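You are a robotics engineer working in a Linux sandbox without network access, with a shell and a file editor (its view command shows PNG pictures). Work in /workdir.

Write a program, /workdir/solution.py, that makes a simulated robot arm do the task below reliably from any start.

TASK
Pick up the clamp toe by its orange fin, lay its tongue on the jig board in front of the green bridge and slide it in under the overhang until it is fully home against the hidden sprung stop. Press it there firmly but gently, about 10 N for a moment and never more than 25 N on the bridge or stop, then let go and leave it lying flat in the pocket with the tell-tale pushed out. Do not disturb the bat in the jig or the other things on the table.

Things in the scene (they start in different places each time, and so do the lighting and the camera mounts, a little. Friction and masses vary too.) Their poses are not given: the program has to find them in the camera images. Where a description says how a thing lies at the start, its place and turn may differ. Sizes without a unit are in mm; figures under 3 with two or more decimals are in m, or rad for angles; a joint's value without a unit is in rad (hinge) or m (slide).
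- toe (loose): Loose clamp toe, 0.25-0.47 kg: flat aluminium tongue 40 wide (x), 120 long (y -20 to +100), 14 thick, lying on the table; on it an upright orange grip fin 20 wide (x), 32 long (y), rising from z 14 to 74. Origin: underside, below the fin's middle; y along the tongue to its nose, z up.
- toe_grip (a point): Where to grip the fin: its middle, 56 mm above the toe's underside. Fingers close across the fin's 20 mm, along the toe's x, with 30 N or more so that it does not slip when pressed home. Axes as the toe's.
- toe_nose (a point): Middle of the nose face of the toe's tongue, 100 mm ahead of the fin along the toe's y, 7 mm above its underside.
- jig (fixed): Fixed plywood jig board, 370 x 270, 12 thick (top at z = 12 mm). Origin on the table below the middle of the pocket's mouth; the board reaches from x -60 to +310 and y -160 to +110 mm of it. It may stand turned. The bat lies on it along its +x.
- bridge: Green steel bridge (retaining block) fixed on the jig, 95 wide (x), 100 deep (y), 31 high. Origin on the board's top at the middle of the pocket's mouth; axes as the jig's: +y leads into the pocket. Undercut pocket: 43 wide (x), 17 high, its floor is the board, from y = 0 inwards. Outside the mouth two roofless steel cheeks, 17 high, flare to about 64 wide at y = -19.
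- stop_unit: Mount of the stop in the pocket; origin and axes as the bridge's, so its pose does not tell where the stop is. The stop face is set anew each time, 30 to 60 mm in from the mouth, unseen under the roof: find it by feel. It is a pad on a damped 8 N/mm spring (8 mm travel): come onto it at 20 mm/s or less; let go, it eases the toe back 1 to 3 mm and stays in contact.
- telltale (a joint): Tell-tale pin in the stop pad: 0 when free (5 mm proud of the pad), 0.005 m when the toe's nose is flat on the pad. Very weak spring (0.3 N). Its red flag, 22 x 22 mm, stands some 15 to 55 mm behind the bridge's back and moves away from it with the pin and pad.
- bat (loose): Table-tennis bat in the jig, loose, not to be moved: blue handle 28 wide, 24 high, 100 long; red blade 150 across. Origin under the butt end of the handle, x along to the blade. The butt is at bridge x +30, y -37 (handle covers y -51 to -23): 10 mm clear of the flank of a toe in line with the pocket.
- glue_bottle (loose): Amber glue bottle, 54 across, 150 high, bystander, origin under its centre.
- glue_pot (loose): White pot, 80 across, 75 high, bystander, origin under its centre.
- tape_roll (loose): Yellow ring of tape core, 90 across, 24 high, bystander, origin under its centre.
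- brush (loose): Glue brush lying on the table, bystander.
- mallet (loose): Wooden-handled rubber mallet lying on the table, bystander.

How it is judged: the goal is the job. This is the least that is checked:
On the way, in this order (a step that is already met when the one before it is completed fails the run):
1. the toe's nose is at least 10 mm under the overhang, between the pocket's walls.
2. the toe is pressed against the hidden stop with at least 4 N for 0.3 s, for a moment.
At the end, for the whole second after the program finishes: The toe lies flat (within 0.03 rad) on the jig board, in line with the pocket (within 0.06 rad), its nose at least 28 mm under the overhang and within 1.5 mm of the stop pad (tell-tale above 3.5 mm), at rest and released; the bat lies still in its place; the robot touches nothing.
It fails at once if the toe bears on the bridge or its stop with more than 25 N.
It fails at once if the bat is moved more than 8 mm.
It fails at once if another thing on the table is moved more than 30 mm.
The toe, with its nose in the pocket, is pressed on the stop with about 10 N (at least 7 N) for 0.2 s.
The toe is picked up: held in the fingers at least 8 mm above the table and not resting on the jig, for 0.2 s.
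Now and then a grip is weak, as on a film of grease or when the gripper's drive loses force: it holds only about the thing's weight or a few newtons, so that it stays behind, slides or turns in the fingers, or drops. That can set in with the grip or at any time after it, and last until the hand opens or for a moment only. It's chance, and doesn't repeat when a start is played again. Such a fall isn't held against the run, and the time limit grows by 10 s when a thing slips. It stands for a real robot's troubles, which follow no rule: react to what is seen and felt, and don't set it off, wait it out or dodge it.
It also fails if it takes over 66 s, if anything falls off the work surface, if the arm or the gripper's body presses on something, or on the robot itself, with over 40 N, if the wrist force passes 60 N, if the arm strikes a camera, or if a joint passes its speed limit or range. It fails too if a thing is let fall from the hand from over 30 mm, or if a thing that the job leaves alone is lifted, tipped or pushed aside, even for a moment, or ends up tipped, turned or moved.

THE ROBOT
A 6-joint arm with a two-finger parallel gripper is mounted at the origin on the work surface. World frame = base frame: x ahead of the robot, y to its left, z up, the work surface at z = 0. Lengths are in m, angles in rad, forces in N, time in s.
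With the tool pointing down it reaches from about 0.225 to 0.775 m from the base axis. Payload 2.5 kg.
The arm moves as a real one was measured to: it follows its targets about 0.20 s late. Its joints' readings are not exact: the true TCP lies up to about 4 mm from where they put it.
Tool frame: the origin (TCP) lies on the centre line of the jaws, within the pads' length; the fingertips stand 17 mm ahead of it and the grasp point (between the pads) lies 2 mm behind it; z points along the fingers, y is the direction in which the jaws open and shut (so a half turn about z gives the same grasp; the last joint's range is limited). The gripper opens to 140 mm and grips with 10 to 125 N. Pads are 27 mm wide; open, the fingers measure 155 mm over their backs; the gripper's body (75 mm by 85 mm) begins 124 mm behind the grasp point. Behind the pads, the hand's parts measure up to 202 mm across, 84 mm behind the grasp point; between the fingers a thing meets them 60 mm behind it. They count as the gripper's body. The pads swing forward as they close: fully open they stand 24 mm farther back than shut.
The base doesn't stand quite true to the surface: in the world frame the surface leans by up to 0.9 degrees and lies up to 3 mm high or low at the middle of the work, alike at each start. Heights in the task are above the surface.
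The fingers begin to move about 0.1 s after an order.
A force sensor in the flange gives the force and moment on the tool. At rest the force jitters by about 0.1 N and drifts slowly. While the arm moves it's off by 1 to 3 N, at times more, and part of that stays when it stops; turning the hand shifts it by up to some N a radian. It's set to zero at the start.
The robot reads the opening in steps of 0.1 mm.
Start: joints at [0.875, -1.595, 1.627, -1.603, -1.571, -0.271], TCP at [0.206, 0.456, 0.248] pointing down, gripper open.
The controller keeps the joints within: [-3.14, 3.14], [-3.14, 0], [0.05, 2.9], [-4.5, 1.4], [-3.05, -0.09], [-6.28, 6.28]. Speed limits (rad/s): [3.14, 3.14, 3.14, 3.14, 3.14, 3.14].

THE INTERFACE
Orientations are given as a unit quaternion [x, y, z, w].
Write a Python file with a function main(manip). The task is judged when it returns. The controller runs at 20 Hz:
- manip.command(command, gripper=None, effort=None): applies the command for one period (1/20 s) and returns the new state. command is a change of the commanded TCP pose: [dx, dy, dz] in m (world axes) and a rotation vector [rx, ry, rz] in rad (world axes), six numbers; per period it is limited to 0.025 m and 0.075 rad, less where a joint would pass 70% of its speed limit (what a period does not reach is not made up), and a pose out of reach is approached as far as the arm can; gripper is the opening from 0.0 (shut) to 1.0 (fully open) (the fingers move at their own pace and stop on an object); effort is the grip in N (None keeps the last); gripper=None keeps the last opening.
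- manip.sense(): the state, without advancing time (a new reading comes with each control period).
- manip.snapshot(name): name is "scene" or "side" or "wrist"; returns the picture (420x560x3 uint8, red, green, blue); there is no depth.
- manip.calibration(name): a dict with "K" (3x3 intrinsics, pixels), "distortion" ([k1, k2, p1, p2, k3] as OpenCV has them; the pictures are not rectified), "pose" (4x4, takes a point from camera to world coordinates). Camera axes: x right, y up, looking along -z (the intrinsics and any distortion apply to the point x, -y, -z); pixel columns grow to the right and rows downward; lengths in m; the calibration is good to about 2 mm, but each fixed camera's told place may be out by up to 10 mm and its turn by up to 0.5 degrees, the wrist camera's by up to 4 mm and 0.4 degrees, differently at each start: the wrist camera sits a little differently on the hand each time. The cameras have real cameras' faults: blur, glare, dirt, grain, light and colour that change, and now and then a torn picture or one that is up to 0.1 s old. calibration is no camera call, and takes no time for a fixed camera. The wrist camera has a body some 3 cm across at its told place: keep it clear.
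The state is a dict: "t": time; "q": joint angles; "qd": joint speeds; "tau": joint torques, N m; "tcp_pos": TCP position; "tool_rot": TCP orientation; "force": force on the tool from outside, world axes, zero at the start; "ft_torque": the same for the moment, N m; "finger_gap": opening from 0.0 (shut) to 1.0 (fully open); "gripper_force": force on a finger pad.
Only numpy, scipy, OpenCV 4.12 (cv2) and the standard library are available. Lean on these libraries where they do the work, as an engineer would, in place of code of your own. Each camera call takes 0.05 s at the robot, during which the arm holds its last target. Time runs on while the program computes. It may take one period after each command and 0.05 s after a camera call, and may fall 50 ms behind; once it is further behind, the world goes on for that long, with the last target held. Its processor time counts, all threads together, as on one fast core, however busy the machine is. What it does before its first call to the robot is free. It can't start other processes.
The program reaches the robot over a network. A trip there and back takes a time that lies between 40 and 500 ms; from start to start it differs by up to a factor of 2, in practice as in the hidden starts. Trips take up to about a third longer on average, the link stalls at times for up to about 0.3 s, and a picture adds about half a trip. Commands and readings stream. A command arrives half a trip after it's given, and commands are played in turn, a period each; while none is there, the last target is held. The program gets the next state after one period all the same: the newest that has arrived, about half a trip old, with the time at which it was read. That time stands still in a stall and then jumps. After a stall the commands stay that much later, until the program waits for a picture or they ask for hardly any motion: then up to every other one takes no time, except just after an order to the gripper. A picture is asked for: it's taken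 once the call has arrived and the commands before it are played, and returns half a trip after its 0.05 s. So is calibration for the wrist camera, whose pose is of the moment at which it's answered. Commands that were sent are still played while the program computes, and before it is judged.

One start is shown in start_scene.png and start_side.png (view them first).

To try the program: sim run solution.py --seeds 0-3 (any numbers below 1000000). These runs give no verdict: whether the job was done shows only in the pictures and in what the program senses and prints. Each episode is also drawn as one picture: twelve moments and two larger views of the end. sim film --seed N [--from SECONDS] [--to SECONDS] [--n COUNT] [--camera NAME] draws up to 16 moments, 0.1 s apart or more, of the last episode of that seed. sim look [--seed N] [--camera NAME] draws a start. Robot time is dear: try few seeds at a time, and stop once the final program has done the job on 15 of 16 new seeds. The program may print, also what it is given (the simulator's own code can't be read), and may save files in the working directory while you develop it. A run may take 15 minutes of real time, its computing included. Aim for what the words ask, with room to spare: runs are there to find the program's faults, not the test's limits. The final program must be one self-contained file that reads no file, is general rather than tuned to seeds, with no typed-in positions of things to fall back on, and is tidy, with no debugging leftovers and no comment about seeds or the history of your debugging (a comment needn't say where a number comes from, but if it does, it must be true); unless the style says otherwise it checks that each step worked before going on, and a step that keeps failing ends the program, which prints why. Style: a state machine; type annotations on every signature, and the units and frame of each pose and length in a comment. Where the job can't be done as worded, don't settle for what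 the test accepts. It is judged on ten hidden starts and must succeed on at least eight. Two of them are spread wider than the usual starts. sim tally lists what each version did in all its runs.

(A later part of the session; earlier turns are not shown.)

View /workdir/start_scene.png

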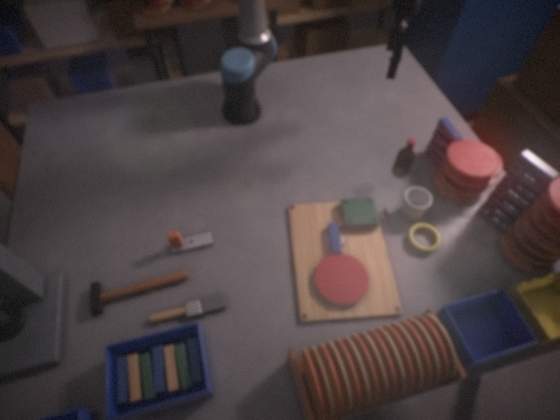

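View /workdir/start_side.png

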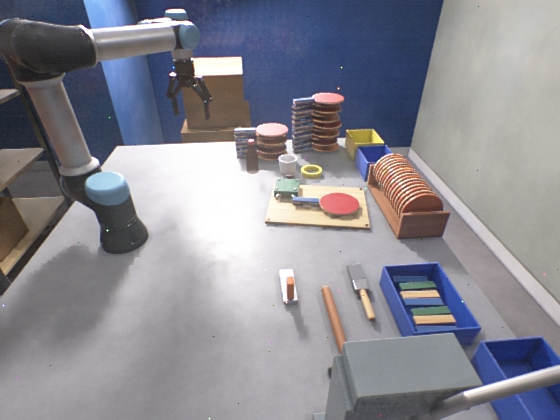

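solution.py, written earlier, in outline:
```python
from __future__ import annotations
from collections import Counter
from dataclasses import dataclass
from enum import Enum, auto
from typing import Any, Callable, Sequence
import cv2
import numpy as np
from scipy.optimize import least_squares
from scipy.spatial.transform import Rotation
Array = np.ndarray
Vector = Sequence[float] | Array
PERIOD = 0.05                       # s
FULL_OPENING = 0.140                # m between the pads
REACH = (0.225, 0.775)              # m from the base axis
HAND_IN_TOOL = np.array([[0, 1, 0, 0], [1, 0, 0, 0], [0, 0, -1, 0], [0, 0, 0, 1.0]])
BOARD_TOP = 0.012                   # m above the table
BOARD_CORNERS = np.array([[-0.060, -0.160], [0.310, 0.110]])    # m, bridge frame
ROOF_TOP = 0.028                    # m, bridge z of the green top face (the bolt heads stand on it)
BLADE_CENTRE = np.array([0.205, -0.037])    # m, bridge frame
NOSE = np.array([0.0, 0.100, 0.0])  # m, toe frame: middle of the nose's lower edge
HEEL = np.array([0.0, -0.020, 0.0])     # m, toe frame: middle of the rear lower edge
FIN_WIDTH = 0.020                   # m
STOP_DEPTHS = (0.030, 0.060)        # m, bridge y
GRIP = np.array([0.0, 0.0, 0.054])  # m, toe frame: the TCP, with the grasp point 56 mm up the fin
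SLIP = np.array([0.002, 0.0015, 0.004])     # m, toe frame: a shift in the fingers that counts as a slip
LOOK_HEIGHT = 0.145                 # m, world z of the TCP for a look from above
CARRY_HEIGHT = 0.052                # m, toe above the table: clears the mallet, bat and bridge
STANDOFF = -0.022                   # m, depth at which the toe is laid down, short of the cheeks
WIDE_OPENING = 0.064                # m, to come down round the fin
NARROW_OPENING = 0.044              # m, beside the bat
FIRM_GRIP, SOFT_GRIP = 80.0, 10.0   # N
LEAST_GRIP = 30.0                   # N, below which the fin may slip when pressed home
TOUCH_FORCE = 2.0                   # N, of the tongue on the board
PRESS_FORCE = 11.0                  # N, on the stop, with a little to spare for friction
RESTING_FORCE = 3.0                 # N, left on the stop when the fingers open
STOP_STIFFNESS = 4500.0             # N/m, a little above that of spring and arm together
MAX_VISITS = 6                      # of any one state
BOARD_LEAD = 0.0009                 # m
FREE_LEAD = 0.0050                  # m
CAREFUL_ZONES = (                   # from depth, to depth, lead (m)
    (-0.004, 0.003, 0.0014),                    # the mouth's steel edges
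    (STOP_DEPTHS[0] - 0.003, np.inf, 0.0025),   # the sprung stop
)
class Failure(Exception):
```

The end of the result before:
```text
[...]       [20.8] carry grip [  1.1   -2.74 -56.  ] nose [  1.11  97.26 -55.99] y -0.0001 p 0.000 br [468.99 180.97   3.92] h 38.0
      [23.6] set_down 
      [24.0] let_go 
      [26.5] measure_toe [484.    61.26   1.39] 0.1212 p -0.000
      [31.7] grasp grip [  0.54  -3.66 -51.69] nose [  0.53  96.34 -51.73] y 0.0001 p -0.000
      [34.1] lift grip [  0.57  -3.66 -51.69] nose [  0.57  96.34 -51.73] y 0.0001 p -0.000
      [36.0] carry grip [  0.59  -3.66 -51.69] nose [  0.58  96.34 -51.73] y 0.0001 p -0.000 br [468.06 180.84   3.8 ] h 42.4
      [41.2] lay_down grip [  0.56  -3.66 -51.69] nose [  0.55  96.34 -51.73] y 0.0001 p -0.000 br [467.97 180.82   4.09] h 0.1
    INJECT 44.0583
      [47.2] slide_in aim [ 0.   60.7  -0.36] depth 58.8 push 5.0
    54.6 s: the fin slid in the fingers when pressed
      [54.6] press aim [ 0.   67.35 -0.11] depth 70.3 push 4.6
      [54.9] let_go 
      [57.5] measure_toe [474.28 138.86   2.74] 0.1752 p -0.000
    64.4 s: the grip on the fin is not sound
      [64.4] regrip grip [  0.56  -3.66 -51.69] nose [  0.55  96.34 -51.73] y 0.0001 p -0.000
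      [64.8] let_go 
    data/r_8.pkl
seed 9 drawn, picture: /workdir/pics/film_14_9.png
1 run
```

```bash
cd /workdir; python3 - <<'E'
import pickle,numpy as np
for k in range(9):
    L=pickle.load(open(f'data/r_{k}.pkl','rb')); C=np.array([s[1] for s in L['states']]); S=L['states']
    print(k,np.linalg.norm(C[:,:3],axis=1).max(),np.linalg.norm(C[:,3:],axis=1).max(), ((S[0][4]['tcp_pos']+C[:,:3].sum(0)-S[-1][4]['tcp_pos'])*1000).round(1))
E
python3 dev/plot.py t 11 32 6 7; python3 dev/plot.py f 7 carry set_down measure_toe; sim film --seed 8 --from 12.5 --to 23 --n 12 --camera side
```

View /workdir/m1.png

View /workdir/m2.png

```text
0 0.032963726544472195 0.03171408683471235 [  5.  -69.1 -30.9]
1 0.029812539545250236 0.03901782187819107 [  2.7 -24.3  -0.7]
2 0.03160478495049895 0.014587162433589622 [ -4.2 -39.8  -0.8]
3 0.026337126008430464 0.013680406305749659 [ 2.8 -4.9 -0.3]
4 0.026382494500143645 0.025077341320407814 [ 2.6 -4.8 -0.3]
5 0.026508379096076586 0.01458357827696233 [ 3.3 -6.4 -0.4]
6 0.02580792131516894 0.06106500716753097 [ -0.1  -3.5 -12.1]
7 0.03277828055924582 0.06509475669056788 [ -9.9 -55.2  -0.5]
8 0.025749932238685127 0.06271213190550902 [ 0.4 -2.8  4. ]
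picture: /workdir/pics/part_0_8.png
```

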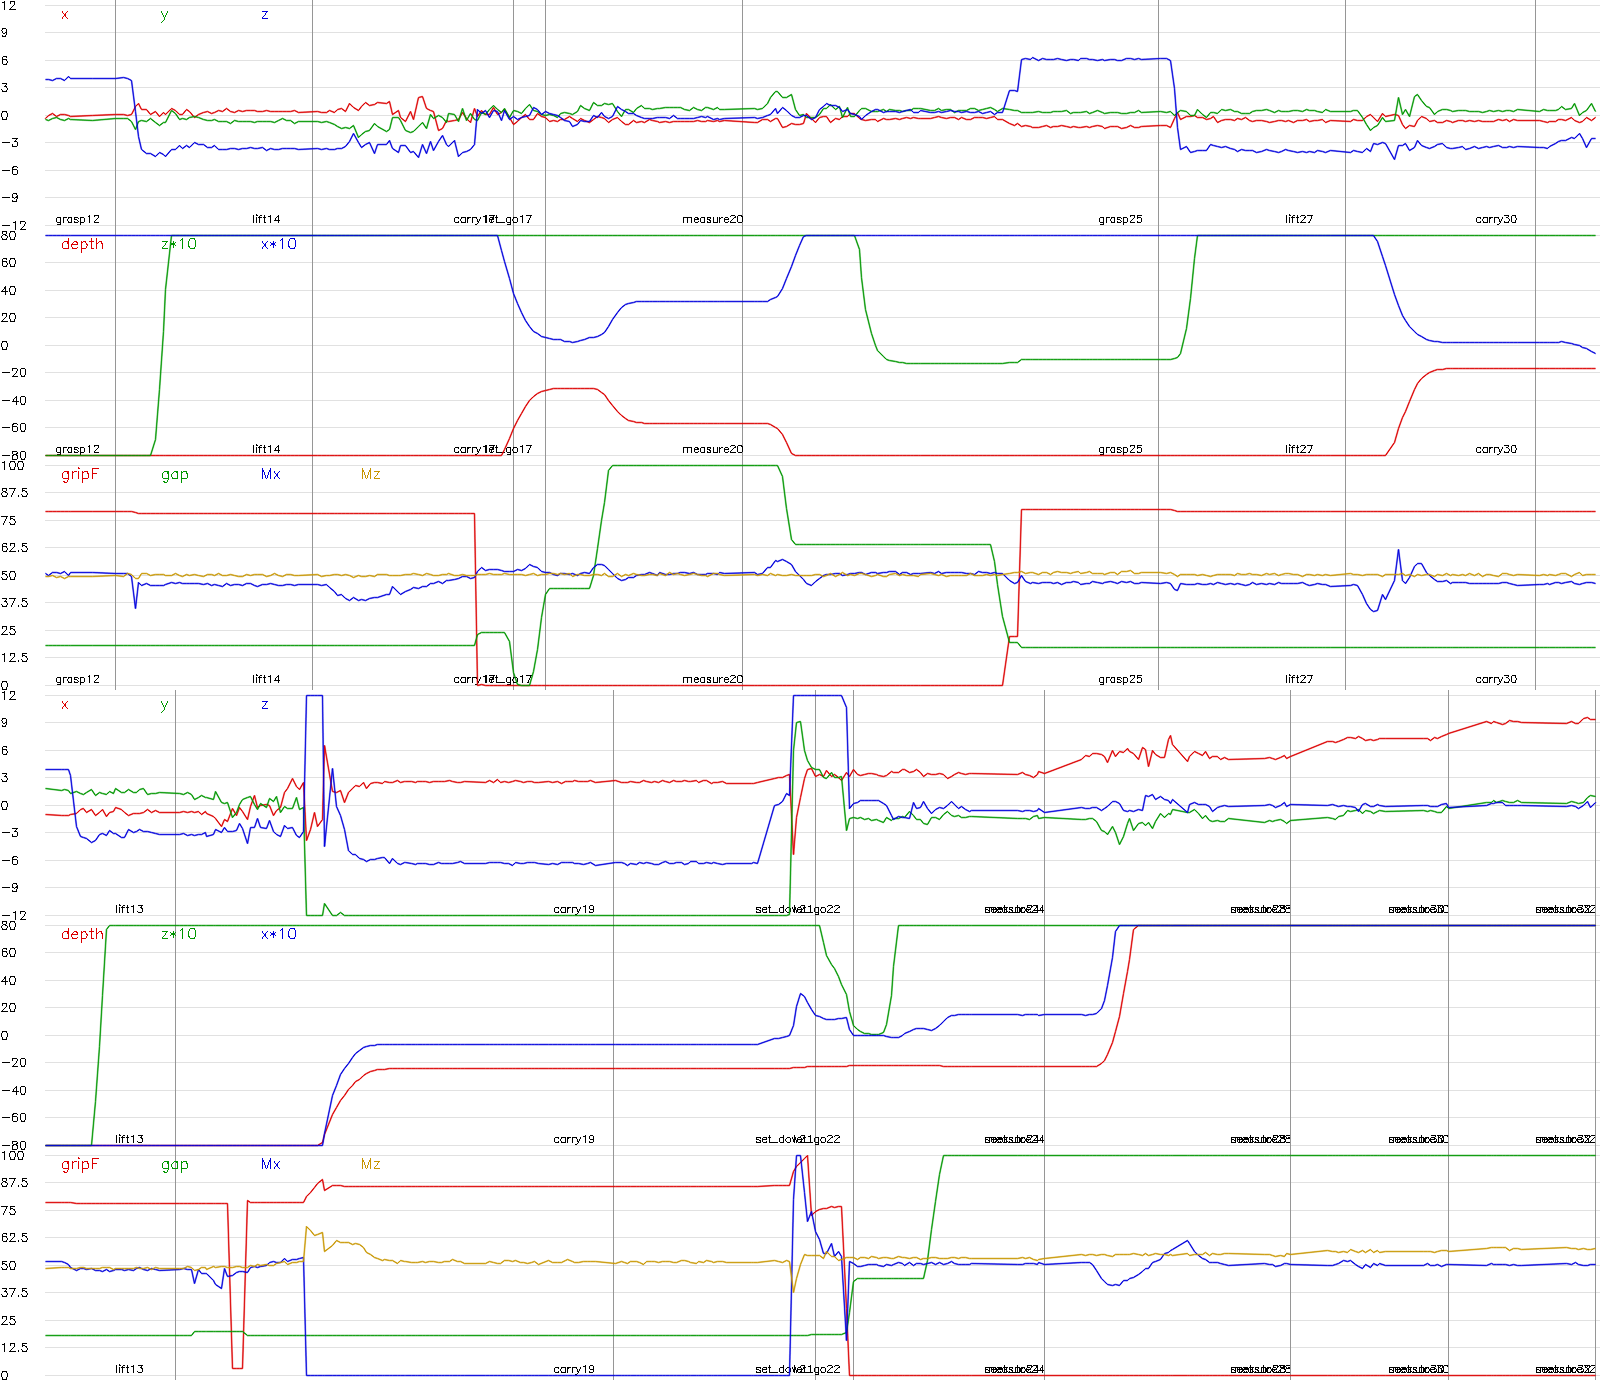

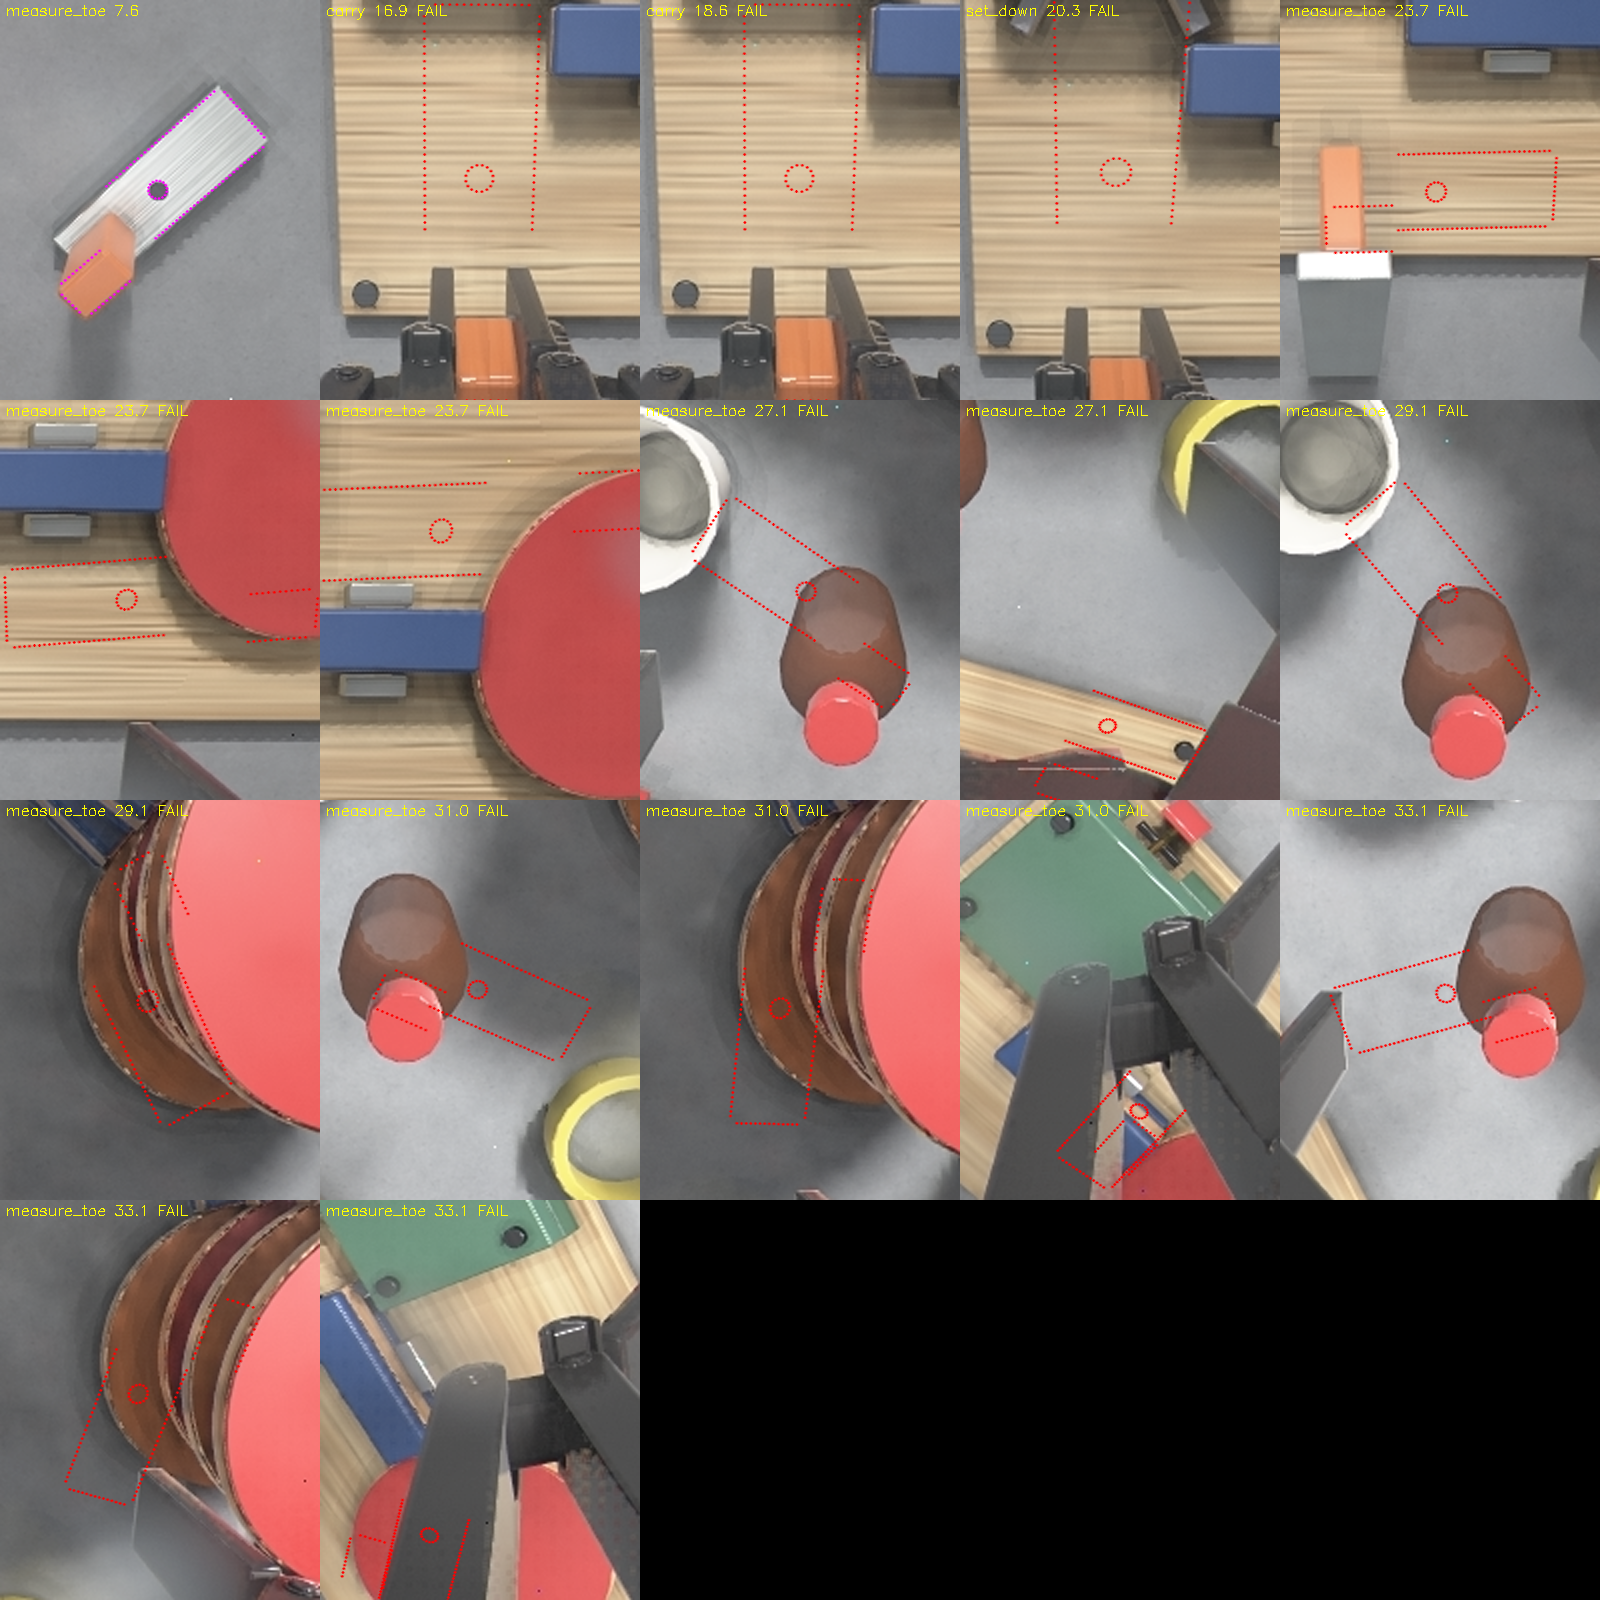

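```bash
cd /workdir; python3 - <<'E'
import pickle,numpy as np,sys
sys.path.insert(0,'.')
from solution import *
np.set_printoptions(precision=2,suppress=True,linewidth=200)
for k,t0 in ((7,20.2),(8,22.3)):
  L=pickle.load(open(f'data/r_{k}.pkl','rb'))
  for s in L['states']:
    if t0<s[4]['t']<t0+1.5: print(s[0],s[2],s[3],round(s[4]['t'],2),round(s[4]['gripper_force'],1),round(s[4]['finger_gap']*140,1),s[4]['force'])
for st,i,pts,g,r,d,names in L['fits']:
    if 'hole' in names: print(st,L['pics'][i][7],(relative(L['pics'][i][6],g)[:3,3]*1000),None if r is None else relative(L['pics'][i][6],r)[:3,3]*1000)
E
python3 dev/plot.py f 8
```

View /workdir/m2.png

```text
set_down None None 20.45 85.5 18.0 [  4.37 -13.39  -6.4 ]
set_down None None 20.48 85.5 18.0 [  4.38 -13.47  -6.31]
set_down None None 20.52 85.5 18.0 [  4.44 -13.43  -6.33]
set_down None None 20.52 85.5 18.0 [  4.44 -13.43  -6.33]
set_down None None 20.52 85.5 18.0 [  4.44 -13.43  -6.33]
set_down None None 20.52 85.5 18.0 [  4.44 -13.43  -6.33]
set_down None None 20.75 86.2 18.0 [  4.65 -11.66  -0.1 ]
set_down None None 20.8 86.2 18.0 [  4.75 -11.76   0.07]
set_down None None 20.86 86.2 18.0 [  4.73 -11.55   0.42]
set_down None None 20.91 86.2 18.0 [  4.97 -11.51   1.25]
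set_down None 10.0 20.95 86.2 18.0 [  5.   -11.32   1.06]
set_down None None 21.01 92.6 18.0 [-6.19  5.12 54.52]
set_down None None 21.05 94.6 18.0 [-2.66  8.69 60.48]
set_down None None 21.1 96.4 18.0 [-0.46  9.11 51.49]
set_down None None 21.15 98.5 18.0 [ 1.98  6.31 37.85]
set_down None None 21.19 100.8 18.0 [ 3.16  5.39 32.6 ]
set_down None None 21.24 72.6 18.6 [ 3.34  4.61 26.64]
set_down None None 21.3 74.1 18.6 [ 2.51  4.32 23.27]
let_go 0.3142857142857142 None 21.35 75.0 18.6 [ 2.7   4.35 21.96]
let_go None None 21.4 75.5 18.6 [ 2.65  3.37 20.99]
let_go None None 21.45 75.9 18.6 [ 3.25  3.42 20.15]
let_go None None 21.51 76.4 18.6 [ 2.55  3.91 22.27]
let_go None None 21.55 76.3 18.6 [ 2.87  3.48 20.9 ]
let_go None None 21.61 76.5 18.6 [ 2.47  3.43 20.88]
let_go None None 21.65 76.6 18.6 [ 2.21  3.44 19.69]
set_down None None 22.32 78.0 18.0 [-0.21  1.31 -4.45]
set_down None None 22.68 78.0 18.0 [-0.06  1.37 -4.37]
set_down None None 22.73 78.0 18.0 [-0.16  1.42 -4.47]
set_down None None 22.77 78.0 18.0 [-0.17  1.37 -4.36]
set_down None None 22.82 78.0 18.0 [-0.31  1.39 -4.04]
set_down None None 22.87 78.0 18.0 [-0.12  1.2  -4.27]
set_down None None 22.93 78.0 18.0 [-0.64  1.67 -4.24]
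set_down None None 22.98 78.0 18.0 [-0.19  2.11 -4.39]
set_down None None 23.02 78.0 18.0 [-0.09  1.57 -3.44]
set_down None None 23.07 78.0 18.0 [-0.14  1.11 -3.13]
set_down None None 23.12 78.0 18.0 [-0.03  0.7  -3.9 ]
set_down None 10.0 23.18 78.0 18.0 [-1.02  1.01 -3.77]
set_down None None 23.2 78.0 18.0 [-0.73  0.9  -4.71]
set_down None None 23.27 77.8 18.0 [-0.1   1.45 -4.47]
set_down None None 23.3 77.8 18.0 [ 0.09  1.44 -5.24]
set_down None None 23.37 77.8 18.0 [ 0.19  1.7  -5.04]
set_down None None 23.41 77.8 18.0 [ 0.14  1.72 -4.57]
set_down None None 23.48 77.8 18.0 [-0.12  1.89 -4.54]
set_down None None 23.52 77.8 18.0 [ 0.41  1.62 -4.22]
set_down None None 23.57 77.8 18.0 [ 0.04  1.55 -4.32]
set_down None None 23.62 77.8 18.0 [ 0.05  1.43 -4.34]
let_go 0.3142857142857142 None 23.67 77.8 18.0 [ 0.03  1.98 -4.04]
let_go None None 23.7 77.8 18.0 [-0.1   1.84 -4.25]
let_go None None 23.76 77.8 18.0 [-0.23  1.96 -4.41]
measure_toe 7.35 [   1.03   -5.41 -153.22] [   1.11   -5.9  -154.03]
grasp 12.7 [  0.     0.01 -54.  ] [  1.22  -2.74 -56.  ]
lift 15.2333 [  1.22  -2.74 -56.  ] [  0.98  -2.98 -53.03]
carry 19.0917 [  1.1   -2.74 -56.  ] [  1.    -3.53 -51.64]
carry 20.8333 [  1.1   -2.74 -56.  ] [  1.01  -3.55 -51.68]
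set_down 22.575 [ -0.    -3.62 -47.98] [  0.85  -3.84 -48.75]
measure_toe 26.5417 [  -0.3   -10.36 -141.22] [  -0.35   -9.55 -143.75]
grasp 31.725 [  0.    -0.02 -54.  ] [  0.54  -3.66 -51.69]
lift 34.125 [  0.54  -3.66 -51.69] [  0.61  -3.73 -51.84]
carry 36.0167 [  0.57  -3.66 -51.69] [  0.6   -3.7  -51.78]
lay_down 41.0583 [  0.59  -3.66 -51.69] [  0.53  -3.67 -51.7 ]
```

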